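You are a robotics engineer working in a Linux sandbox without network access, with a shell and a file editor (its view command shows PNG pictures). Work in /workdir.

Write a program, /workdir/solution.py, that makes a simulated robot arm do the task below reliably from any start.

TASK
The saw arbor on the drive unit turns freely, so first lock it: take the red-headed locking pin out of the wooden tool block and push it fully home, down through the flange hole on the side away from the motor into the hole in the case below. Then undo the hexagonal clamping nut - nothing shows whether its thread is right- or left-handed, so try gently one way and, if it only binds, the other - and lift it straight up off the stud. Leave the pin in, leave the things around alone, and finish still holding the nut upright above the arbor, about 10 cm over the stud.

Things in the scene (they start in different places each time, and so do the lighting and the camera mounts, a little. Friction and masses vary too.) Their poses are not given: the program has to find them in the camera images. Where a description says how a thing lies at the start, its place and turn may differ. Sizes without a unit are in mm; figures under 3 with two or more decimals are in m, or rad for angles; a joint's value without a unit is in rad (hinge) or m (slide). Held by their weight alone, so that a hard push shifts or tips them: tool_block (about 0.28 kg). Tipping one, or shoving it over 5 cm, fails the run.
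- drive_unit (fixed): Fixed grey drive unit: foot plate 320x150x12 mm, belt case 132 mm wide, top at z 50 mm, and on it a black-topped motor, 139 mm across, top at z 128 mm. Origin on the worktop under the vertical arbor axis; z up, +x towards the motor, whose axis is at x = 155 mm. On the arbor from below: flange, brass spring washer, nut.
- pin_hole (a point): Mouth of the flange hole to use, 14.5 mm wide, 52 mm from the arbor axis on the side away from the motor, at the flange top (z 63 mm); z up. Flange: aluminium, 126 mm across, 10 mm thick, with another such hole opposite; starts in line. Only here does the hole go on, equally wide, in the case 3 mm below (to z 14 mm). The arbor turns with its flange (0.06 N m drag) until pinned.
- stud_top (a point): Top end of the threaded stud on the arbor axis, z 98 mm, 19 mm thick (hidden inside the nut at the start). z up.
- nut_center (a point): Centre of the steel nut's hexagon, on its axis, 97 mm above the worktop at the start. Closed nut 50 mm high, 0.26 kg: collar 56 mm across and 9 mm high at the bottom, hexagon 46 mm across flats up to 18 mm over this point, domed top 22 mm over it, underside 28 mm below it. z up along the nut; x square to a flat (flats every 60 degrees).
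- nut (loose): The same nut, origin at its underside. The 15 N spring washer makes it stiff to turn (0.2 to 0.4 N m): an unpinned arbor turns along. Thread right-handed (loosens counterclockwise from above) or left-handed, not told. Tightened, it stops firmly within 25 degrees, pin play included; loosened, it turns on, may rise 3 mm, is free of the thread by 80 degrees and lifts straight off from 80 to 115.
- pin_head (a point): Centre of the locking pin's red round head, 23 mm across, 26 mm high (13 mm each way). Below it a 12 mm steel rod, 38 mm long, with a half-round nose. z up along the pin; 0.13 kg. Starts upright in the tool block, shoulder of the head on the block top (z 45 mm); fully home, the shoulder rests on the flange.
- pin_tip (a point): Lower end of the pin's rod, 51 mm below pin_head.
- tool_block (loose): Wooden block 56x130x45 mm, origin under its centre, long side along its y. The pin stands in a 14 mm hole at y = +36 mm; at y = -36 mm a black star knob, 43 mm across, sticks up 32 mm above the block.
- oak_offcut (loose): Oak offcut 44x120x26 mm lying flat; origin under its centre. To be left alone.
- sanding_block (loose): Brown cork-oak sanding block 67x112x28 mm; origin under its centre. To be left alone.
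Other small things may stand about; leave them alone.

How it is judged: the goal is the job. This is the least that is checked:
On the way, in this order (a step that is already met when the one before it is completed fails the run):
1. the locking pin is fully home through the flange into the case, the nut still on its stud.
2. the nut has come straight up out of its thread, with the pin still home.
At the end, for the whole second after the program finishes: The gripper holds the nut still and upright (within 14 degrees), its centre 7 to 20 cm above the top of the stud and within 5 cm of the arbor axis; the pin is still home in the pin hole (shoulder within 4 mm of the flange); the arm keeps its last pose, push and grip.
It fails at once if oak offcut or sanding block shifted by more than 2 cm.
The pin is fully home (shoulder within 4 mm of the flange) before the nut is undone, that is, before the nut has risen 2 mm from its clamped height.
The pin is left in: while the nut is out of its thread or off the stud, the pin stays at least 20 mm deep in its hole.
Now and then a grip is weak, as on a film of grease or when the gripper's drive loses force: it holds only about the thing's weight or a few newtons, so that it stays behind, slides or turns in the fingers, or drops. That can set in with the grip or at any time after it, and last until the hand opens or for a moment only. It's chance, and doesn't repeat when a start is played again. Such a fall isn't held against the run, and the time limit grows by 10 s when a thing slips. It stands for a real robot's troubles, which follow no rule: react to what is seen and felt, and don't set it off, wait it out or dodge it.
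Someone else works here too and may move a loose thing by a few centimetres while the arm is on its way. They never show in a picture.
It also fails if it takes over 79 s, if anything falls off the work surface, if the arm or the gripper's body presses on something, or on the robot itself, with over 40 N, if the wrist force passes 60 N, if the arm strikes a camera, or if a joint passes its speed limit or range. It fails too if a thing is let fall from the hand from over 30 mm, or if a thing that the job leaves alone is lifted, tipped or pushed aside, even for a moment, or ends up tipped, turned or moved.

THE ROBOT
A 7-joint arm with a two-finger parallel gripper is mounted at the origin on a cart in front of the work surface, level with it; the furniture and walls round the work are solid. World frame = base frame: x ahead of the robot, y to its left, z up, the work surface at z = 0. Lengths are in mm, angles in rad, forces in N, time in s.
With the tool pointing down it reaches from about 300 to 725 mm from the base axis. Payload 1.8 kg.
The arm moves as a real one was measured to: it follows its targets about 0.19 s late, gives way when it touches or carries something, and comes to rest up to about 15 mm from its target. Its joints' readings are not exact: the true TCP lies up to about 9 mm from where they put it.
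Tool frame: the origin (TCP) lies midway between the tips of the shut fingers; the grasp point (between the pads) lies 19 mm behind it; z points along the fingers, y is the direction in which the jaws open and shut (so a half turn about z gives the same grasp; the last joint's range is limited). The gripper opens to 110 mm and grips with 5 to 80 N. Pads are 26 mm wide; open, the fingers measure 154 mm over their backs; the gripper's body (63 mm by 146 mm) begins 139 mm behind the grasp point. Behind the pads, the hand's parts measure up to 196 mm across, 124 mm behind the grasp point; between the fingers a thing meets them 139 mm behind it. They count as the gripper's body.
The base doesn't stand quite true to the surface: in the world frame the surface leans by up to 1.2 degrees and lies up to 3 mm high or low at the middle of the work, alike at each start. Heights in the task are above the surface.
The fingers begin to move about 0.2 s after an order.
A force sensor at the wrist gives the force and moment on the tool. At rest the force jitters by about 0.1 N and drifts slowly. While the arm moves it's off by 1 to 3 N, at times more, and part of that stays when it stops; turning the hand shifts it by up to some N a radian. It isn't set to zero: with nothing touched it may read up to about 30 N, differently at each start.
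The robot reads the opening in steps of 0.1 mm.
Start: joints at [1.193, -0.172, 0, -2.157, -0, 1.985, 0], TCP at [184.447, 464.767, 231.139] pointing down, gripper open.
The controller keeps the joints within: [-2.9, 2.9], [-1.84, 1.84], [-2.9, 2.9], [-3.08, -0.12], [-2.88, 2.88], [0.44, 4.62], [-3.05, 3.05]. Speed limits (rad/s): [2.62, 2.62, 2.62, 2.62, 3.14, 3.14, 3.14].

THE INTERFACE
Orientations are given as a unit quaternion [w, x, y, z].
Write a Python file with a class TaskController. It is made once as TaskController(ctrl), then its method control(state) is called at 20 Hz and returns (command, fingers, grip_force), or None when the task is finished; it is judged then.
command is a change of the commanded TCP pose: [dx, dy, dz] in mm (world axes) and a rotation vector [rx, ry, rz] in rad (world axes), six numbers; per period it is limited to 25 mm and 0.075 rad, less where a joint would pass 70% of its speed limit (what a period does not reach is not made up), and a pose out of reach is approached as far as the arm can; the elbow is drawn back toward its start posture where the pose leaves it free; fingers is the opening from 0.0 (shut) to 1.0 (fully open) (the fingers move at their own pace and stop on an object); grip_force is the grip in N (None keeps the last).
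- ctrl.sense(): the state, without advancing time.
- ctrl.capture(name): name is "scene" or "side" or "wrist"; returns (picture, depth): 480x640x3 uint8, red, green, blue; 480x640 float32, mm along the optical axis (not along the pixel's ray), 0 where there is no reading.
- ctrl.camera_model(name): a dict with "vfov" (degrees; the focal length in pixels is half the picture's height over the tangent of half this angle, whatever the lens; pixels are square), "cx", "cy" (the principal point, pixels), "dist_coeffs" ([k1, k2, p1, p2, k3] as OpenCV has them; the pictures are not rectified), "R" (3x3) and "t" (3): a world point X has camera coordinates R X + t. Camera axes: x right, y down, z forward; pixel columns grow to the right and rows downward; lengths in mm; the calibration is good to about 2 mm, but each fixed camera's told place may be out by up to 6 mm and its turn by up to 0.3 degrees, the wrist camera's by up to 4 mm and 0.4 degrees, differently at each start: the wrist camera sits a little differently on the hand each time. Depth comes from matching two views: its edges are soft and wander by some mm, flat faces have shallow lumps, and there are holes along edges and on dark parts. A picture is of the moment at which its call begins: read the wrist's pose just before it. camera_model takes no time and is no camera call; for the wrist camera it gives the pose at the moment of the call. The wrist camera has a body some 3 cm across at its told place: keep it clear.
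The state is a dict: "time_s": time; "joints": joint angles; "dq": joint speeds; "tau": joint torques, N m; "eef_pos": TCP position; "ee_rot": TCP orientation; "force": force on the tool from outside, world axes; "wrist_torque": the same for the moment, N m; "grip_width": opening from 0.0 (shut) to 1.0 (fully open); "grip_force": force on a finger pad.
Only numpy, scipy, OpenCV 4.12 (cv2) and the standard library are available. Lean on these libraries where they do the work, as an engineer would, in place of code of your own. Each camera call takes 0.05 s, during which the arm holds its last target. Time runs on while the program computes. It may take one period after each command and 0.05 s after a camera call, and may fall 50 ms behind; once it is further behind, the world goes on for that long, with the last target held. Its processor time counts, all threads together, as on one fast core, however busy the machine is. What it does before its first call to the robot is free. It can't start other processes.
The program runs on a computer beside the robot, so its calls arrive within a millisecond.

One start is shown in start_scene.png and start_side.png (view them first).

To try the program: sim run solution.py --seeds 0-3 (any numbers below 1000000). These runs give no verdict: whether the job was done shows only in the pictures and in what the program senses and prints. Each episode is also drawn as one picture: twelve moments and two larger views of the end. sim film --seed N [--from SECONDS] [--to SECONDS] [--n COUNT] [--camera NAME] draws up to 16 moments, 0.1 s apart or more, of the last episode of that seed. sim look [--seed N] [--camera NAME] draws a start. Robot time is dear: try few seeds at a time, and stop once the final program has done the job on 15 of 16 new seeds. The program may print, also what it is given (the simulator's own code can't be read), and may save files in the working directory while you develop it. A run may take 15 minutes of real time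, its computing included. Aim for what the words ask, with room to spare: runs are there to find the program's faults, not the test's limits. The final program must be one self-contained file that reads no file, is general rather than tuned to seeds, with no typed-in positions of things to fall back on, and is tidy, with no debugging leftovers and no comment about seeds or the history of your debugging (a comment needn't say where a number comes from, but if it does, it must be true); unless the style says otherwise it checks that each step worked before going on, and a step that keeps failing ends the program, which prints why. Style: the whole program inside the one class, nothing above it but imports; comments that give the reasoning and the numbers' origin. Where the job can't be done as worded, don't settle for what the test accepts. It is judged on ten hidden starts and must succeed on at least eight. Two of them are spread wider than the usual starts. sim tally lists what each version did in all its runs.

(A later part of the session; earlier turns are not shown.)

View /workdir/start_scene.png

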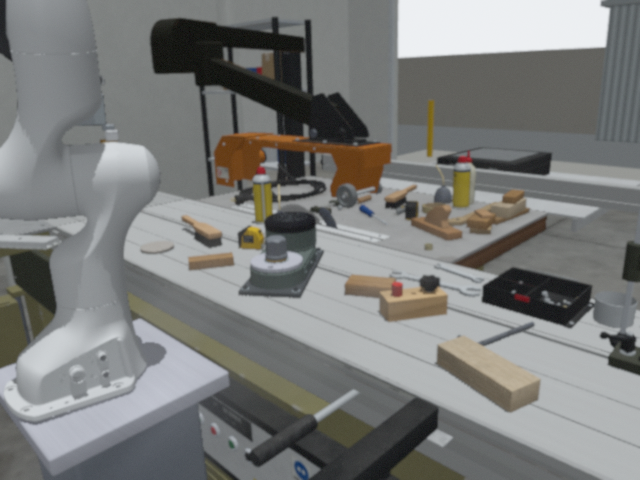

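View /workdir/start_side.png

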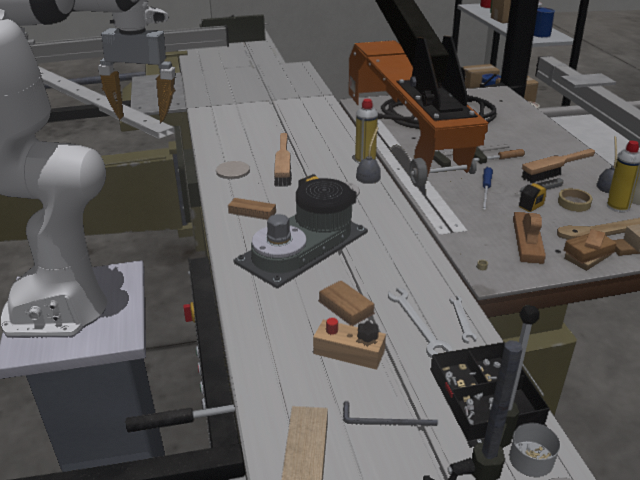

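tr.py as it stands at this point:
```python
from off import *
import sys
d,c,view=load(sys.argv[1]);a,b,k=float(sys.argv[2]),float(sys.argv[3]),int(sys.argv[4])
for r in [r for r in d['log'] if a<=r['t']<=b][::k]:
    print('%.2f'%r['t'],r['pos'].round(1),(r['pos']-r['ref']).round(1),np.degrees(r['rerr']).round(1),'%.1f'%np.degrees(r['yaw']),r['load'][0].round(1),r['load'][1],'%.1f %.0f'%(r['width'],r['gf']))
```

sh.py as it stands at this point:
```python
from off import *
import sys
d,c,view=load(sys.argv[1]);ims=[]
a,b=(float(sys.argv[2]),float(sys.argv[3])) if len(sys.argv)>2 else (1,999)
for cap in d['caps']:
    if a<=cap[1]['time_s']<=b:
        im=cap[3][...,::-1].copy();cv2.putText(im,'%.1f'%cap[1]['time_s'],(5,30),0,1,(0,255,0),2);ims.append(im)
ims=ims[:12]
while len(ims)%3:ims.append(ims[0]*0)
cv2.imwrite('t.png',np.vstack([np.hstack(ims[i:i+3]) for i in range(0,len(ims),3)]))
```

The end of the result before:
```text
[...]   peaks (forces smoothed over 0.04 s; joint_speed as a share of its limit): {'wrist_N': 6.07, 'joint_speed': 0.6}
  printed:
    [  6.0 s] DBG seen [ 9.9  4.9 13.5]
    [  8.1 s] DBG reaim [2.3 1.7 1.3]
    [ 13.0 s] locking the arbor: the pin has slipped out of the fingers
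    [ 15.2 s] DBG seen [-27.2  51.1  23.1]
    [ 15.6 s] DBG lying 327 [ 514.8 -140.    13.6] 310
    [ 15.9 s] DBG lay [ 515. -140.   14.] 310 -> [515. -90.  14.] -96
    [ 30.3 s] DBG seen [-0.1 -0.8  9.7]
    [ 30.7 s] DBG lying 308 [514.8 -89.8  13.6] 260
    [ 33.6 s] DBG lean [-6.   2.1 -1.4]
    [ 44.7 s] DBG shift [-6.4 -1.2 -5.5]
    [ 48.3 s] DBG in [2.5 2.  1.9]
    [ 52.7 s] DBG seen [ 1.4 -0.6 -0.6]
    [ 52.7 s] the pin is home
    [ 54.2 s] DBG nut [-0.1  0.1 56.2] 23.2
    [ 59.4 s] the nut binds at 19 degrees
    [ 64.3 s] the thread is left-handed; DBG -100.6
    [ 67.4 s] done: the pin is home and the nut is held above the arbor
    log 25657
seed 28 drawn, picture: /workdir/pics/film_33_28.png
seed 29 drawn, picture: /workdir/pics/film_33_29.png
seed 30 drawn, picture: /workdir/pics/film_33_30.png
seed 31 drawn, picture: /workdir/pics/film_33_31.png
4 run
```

```bash
cd /workdir; python3 tr.py 34809 58.8 75 4; python3 sh.py 34809 52 80
```

View /workdir/t.png

```text
58.84 [393.7 111.7 150.9] [-0.9 -0.7  0.9] [ 0.  -0.  -0.4] 8.0 [ 0.9 -1.3  1.5] [-1.58 -1.77  0.14] 68.0 0
59.09 [394.3 112.8 149.9] [-16.8  -6.5   1.4] [-0.  -0.  -7.3] 8.7 [ 0.4 -1.3  1.3] [-1.61 -1.69  0.13] 68.0 0
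59.29 [405.  117.1 151. ] [-32.2 -12.9   4.6] [  0.4  -0.3 -13.2] 14.7 [ 0.5 -0.3  1.3] [-1.6  -1.68  0.16] 68.0 0
59.49 [428.1 125.5 151.7] [-29.4 -12.9   7. ] [  0.8  -0.5 -11.9] 25.3 [ 1.5 -0.4  1.3] [-1.53 -1.75  0.23] 68.0 0
59.69 [451.2 134.8 148.4] [-9.5 -5.   4. ] [ 0.8 -0.2 -3.9] 34.8 [ 1.7 -0.6  2.5] [-1.43 -1.87  0.28] 68.0 0
59.89 [463.5 138.5 142.8] [ 2.8 -1.3 -1.6] [ 0.3  0.2 -0.1] 38.7 [ 1.7 -1.   1.5] [-1.44 -1.87  0.29] 68.0 0
60.09 [465.1 142.3 140.6] [ 4.4  2.5 -3.8] [-0.   0.3  1. ] 39.7 [ 1.  -0.8  1.8] [-1.36 -1.83  0.29] 68.0 0
60.29 [464.9 143.8 140.9] [ 4.1  3.9 -3.5] [-0.1  0.2  1.2] 40.0 [ 1.  -0.2  1.1] [-1.36 -1.78  0.3 ] 68.0 0
60.49 [466.8 141.  143.5] [ 6.   1.1 -0.9] [ 0.  -0.1  0.8] 39.6 [ 1.1 -1.1  1.4] [-1.41 -1.8   0.3 ] 68.0 0
60.69 [467.6 139.6 146.3] [ 6.9 -0.2  1.9] [ 0.1 -0.4  0.4] 39.1 [ 1.1 -0.9  1.6] [-1.43 -1.79  0.29] 68.0 0
60.89 [465.  140.4 145.3] [4.2 0.6 5.4] [ 0.  -0.2  0.1] 38.9 [-0.3 -0.3 -0.1] [ 0.   -0.01 -0.  ] 68.0 0
61.09 [460.5 140.  141.6] [-0.2  0.2 10.7] [-0.1  0.2  0. ] 38.8 [ 0.1 -0.1 -0.1] [ 0.02 -0.03 -0.  ] 68.0 0
61.29 [455.8 138.4 135.3] [-5.  -1.4 13.4] [-0.1  0.6 -0.1] 38.7 [-0.1 -0.1  0.1] [ 0.   -0.02  0.  ] 68.0 0
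61.49 [455.8 138.7 126.8] [-4.9 -1.1 13.9] [ 0.1  0.1 -0.2] 38.6 [-0.4  0.  -0.3] [-0.01 -0.01  0.01] 68.0 0
61.69 [456.8 139.3 115.9] [-3.9 -0.5 10.2] [ 0.1 -0.  -0.2] 38.5 [ 0.1 -0.3  0.2] [-0. -0.  0.] 68.0 0
61.89 [458.7 139.7 105.6] [-2.  -0.1  3.7] [-0.   0.  -0.3] 38.4 [-0.1  0.  -0.4] [ 0.01 -0.02 -0.  ] 68.0 0
62.09 [460.  139.6  99.5] [-0.8 -0.2 -0.9] [-0.1  0.1 -0.4] 38.4 [-0.1 -0.  -0.4] [ 0.   -0.02 -0.01] 68.0 0
62.29 [460.5 139.7  98.7] [-0.2 -0.1 -1.7] [-0.1  0.1 -0.4] 38.3 [-0.2 -0.3  0.1] [ 0.01 -0.03 -0.  ] 68.0 0
62.49 [460.7 139.9  98.7] [-0.   0.1 -1.7] [-0.1  0.  -0.4] 38.4 [-0.3 -0.2  0.4] [ 0.01 -0.02  0.  ] 68.0 0
62.69 [460.7 139.9  98.8] [-0.   0.1 -1.6] [-0.   0.1 -0.2] 38.6 [ 0.  -0.3  0. ] [ 0.   -0.02  0.  ] 68.0 0
62.89 [460.8 139.7  98.8] [ 0.  -0.1 -1.6] [-0.   0.1 -0. ] 38.7 [0. 0. 0.] [0. 0. 0.] 68.0 0
63.09 [460.8 139.8  98.8] [ 0.  -0.1 -1.6] [-0.   0.1  0. ] 38.7 [ 0.1 -0.1  0.1] [0. 0. 0.] 68.0 0
63.29 [460.6 140.5  98.9] [-0.1  0.7 -1.5] [ 0.   0.1 -0.9] 38.7 [ 0.2  0.1 -0.3] [-0.01 -0.08 -0.02] 43.6 59
63.49 [460.6 140.6  98.9] [-0.1  0.7 -1.5] [ 0.   0.1 -3.6] 39.4 [ 0.4  0.6 -0.9] [ 0.11 -0.05 -0.06] 43.6 59
63.69 [460.6 140.7  98.9] [-0.1  0.9 -1.5] [ 0.1  0.1 -4.2] 42.2 [ 0.2  0.7 -1.5] [ 0.19 -0.11 -0.08] 43.6 59
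63.89 [460.5 140.8  98.9] [-0.2  1.  -1.5] [ 0.1  0.1 -4.4] 45.5 [ 0.6  0.7 -5.1] [ 0.23 -0.24 -0.11] 43.6 59
64.09 [460.4 140.7  98.7] [-0.3  0.8 -1.7] [ 0.1  0.1 -4.5] 48.8 [ 0.7  0.4 -4.2] [ 0.19 -0.16 -0.07] 43.6 59
64.29 [460.3 140.6  98.6] [-0.4  0.8 -1.8] [ 0.1  0.1 -4.6] 52.2 [ 0.2  0.4 -3. ] [ 0.17 -0.03 -0.22] 43.5 59
64.49 [460.3 140.6  98.6] [-0.5  0.7 -1.8] [ 0.2  0.2 -5.1] 55.1 [-0.5  0.8 -1.2] [ 0.37  0.25 -0.18] 43.2 48
64.69 [460.1 140.1  98.4] [-0.6  0.3 -2. ] [ 0.1  0.2 -5.1] 58.5 [-2.6 -0.6  0.5] [-0.02  1.   -0.31] 44.2 28
64.89 [460.1 140.4  98.4] [-0.6  0.6 -2. ] [ 0.2  0.2 -5.3] 61.8 [-0.1  0.3 -0.3] [ 0.16  0.1  -0.35] 44.7 28
65.09 [460.3 140.7  98.4] [-0.5  0.9 -2. ] [ 0.2  0.1 -8.2] 65.2 [ 0.2 -0.   0. ] [ 0.18  0.11 -0.33] 45.2 28
65.29 [460.3 140.8  98.4] [-0.4  1.  -2. ] [  0.2   0.1 -11.5] 71.0 [ 0.5  0.  -0.3] [ 0.17  0.06 -0.24] 46.3 28
65.49 [460.3 140.7  98.4] [-0.4  0.9 -2. ] [0.3 0.1 5.7] 78.0 [ 1.   0.2 -0.9] [ 0.24 -0.12 -1.28] 44.5 60
65.69 [460.3 140.8  98.5] [-0.4  1.  -1.9] [0.4 0.2 5.4] 74.2 [ 0.6 -0.7 -1.1] [-0.09 -0.02 -0.29] 44.4 60
65.89 [460.3 140.9  98.5] [-0.4  1.1 -1.9] [0.4 0.2 4.8] 70.2 [ 0.5 -1.2 -0.3] [-0.37  0.05  0.01] 44.3 60
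66.09 [460.3 141.1  98.6] [-0.4  1.3 -1.8] [0.4 0.1 5. ] 66.9 [ 0.2 -2.2  1. ] [-0.58  0.11  0.12] 44.3 60
66.29 [460.3 141.7  98.7] [-0.5  1.8 -1.7] [0.2 0.1 5. ] 63.5 [-0.2 -1.2  1.1] [-0.5   0.15  0.14] 44.3 60
66.49 [460.2 142.4  98.9] [-0.5  2.6 -1.5] [ 0.  -0.   5.1] 60.1 [-0.2 -1.4  1.3] [-0.41  0.17  0.11] 44.3 60
66.69 [460.7 143.1  99. ] [-0.1  3.3 -1.4] [-0.  -0.1  5.1] 56.7 [ 0.9 -1.3  0.6] [-0.34  0.07  0.1 ] 44.3 60
66.89 [461.2 142.9  99.3] [ 0.4  3.1 -1.1] [-0.1 -0.2  5.1] 53.3 [ 0.5 -1.7  1.4] [-0.47  0.08  0.12] 44.3 60
67.09 [461.3 142.6  99.4] [ 0.6  2.8 -1. ] [-0.1 -0.2  5.1] 49.9 [ 0.3 -1.9  1.6] [-0.48  0.08  0.11] 44.3 60
67.29 [461.4 142.5  99.4] [ 0.6  2.6 -1. ] [-0.1 -0.3  5.2] 46.5 [-0.4 -2.1  1.4] [-0.58  0.2   0.1 ] 44.3 60
67.49 [461.5 142.1  99.5] [ 0.8  2.3 -0.9] [-0.1 -0.3  5.2] 43.0 [-1.7 -2.5  2.7] [-0.76  0.63  0.07] 44.3 60
67.69 [461.7 141.7  99.6] [ 1.   1.9 -0.8] [-0.1 -0.3  5.2] 39.6 [-2.3 -2.9  3.2] [-0.89  0.88  0.05] 44.3 60
67.89 [461.8 141.5  99.7] [ 1.1  1.7 -0.7] [-0.1 -0.3  5.2] 36.2 [-3.4 -3.5  3.5] [-1.01  1.27  0.04] 44.3 60
68.09 [461.7 141.3  99.8] [ 1.   1.4 -0.6] [-0.1 -0.3  5.2] 32.8 [-3.3 -2.7  3.1] [-0.96  1.17  0.03] 44.3 60
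68.29 [461.6 141.1  99.9] [ 0.9  1.3 -0.5] [-0.1 -0.3  5.2] 29.3 [-2.8 -2.7  2.7] [-0.92  1.08  0.  ] 44.3 60
68.49 [461.6 140.9 100.1] [ 0.8  1.1 -0.3] [-0.2 -0.3  5.3] 25.9 [-2.9 -2.2  3.2] [-0.84  0.99 -0.02] 44.3 60
68.69 [461.4 140.9 100.3] [ 0.7  1.1 -0.1] [-0.2 -0.3  5.3] 22.5 [-2.3 -2.2  2.7] [-0.78  0.91 -0.04] 44.3 60
68.89 [461.3 141.  100.4] [ 0.6  1.2 -0. ] [-0.2 -0.2  5.3] 19.1 [-2.4 -1.7  2.5] [-0.7   0.84 -0.06] 44.3 60
69.09 [461.3 141.1 100.5] [0.5 1.3 0.1] [-0.2 -0.2  5.4] 15.7 [-2.  -1.6  2.4] [-0.61  0.78 -0.08] 44.3 60
69.29 [461.3 141.2 100.6] [0.5 1.4 0.2] [-0.2 -0.2  8.3] 12.3 [-2.  -1.3  2.9] [-0.52  0.72 -0.1 ] 44.3 60
69.49 [461.4 141.4 100.9] [0.7 1.6 0.5] [-0.2 -0.2 11.7] 6.6 [-1.2 -1.4  1.4] [-0.51  0.54 -0.14] 44.3 60
69.69 [461.4 141.8 101.2] [0.7 2.  0.8] [-0.3 -0.2 12.3] -2.0 [-1.  -0.9  1. ] [-0.5   0.37 -0.18] 44.3 60
69.89 [461.3 142.5 101.5] [0.6 2.7 1.1] [-0.3 -0.2 12.4] -11.1 [-0.3 -0.9  0.4] [-0.46  0.24 -0.22] 44.3 60
70.09 [460.8 142.1 102.2] [0.  2.3 1.8] [-0.4 -0.  12.4] -20.3 [-0.3 -0.8  0.1] [-0.57  0.37 -0.28] 44.3 60
70.29 [460.1 142.4 102.3] [-0.7  2.5  1.9] [-0.4  0.1 12.4] -29.4 [-0.4  0.2 -0.2] [-0.46  0.37 -0.3 ] 44.3 60
70.49 [459.8 142.6 102.3] [-1.   2.8  1.9] [-0.4  0.2 12.4] -38.6 [-0.8  0.3 -0.8] [-0.42  0.32 -0.35] 44.3 60
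70.69 [459.9 142.6 102.3] [-0.8  2.8  1.9] [-0.5  0.2 12.4] -47.7 [-0.7  0.2 -0.7] [-0.37  0.34 -0.37] 44.3 60
70.89 [460.1 142.6 102.3] [-0.6  2.7  1.9] [-0.5  0.3  6.3] -56.8 [-0.2  0.7 -0.3] [-0.33  0.4  -0.4 ] 44.3 60
71.09 [460.3 142.4 102.3] [-0.4  2.6  1.9] [-0.5  0.3  1.3] -60.9 [-0.4  0.3 -0.5] [-0.24  0.44 -0.42] 44.3 60
71.29 [460.4 142.1 102.3] [-0.4  2.3  1.9] [-0.5  0.3 -0.8] -61.2 [-0.6  0.9 -0.5] [-0.19  0.42 -0.41] 44.3 60
71.54 [460.4 142.1 102.3] [ 0.  -0.1 -5.3] [-0.5  0.3 -0.2] -60.5 [0.2 0.1 0. ] [-0.02 -0.07 -0.  ] 44.3 60
71.74 [460.6 141.6 102.4] [  0.3  -0.6 -12.1] [-0.5  0.3  0.3] -60.0 [ 0.   0.3 -1.5] [0.   0.02 0.02] 44.3 60
71.94 [461.7 140.9 104.9] [  1.3  -1.3 -16.7] [-0.3  0.1  0.2] -60.1 [-0.5  0.  -3.1] [-0.08  0.14  0.01] 44.3 60
72.14 [461.6 140.9 113. ] [  1.2  -1.2 -14.3] [-0.2 -0.   0. ] -60.2 [-0.4 -0.3 -2.9] [-0.09  0.03 -0.  ] 44.3 60
72.39 [462.1 141.4 125.5] [  1.8  -0.7 -11.8] [-0.  -0.3 -0. ] -60.3 [-0.1 -0.  -2.3] [-0.09  0.01  0.  ] 44.3 60
72.59 [460.8 141.1 134. ] [  0.4  -1.  -11.3] [-0.1 -0.1 -0. ] -60.3 [-0.5 -0.2 -2.5] [-0.1   0.02  0.  ] 44.3 60
72.79 [461.1 141.4 144.5] [  0.8  -0.8 -11. ] [-0.1 -0.1 -0.1] -60.3 [-0.2 -0.3 -2.6] [-0.1  -0.    0.01] 44.3 60
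72.99 [460.7 141.3 154.4] [  0.3  -0.8 -23.7] [-0.1  0.  -0.1] -60.3 [ 0.2  0.3 -3.4] [-0.11  0.02  0.01] 44.3 60
73.19 [460.4 140.9 173.2] [  0.   -1.3 -27.5] [-0.2  0.2 -0.1] -60.4 [-0.  -0.2 -3.6] [-0.1   0.    0.01] 44.3 60
73.39 [461.5 141.  199.3] [  1.1  -1.1 -11.7] [-0.1  0.  -0.1] -60.4 [-0.4 -0.7 -1.7] [-0.11  0.   -0.  ] 44.3 60
73.59 [462.  141.6 216.4] [ 1.6 -0.5  5.4] [ 0.  -0.4 -0.1] -60.4 [-0.3 -0.3 -1.7] [-0.1   0.    0.01] 44.3 60
73.79 [460.6 142.1 217.4] [ 0.3 -0.1  6.4] [ 0.  -0.2 -0. ] -60.3 [-0.   0.1 -2.5] [-0.11  0.03  0.02] 44.3 60
73.99 [459.9 142.2 216.5] [-0.5  0.   5.6] [ 0.  -0.1  0. ] -60.3 [ 0.2  0.2 -2.4] [-0.12 -0.   -0.01] 44.3 60
74.19 [459.4 141.8 214.3] [-1.  -0.3  3.3] [-0.   0.2  0. ] -60.3 [-0.1 -0.3 -2.6] [-0.11 -0.    0.01] 44.3 60
74.39 [458.3 141.5 211.7] [-2.1 -0.7  0.7] [-0.1  0.5  0. ] -60.3 [-0.2 -0.2 -2.4] [-0.11 -0.01  0.02] 44.3 60
```

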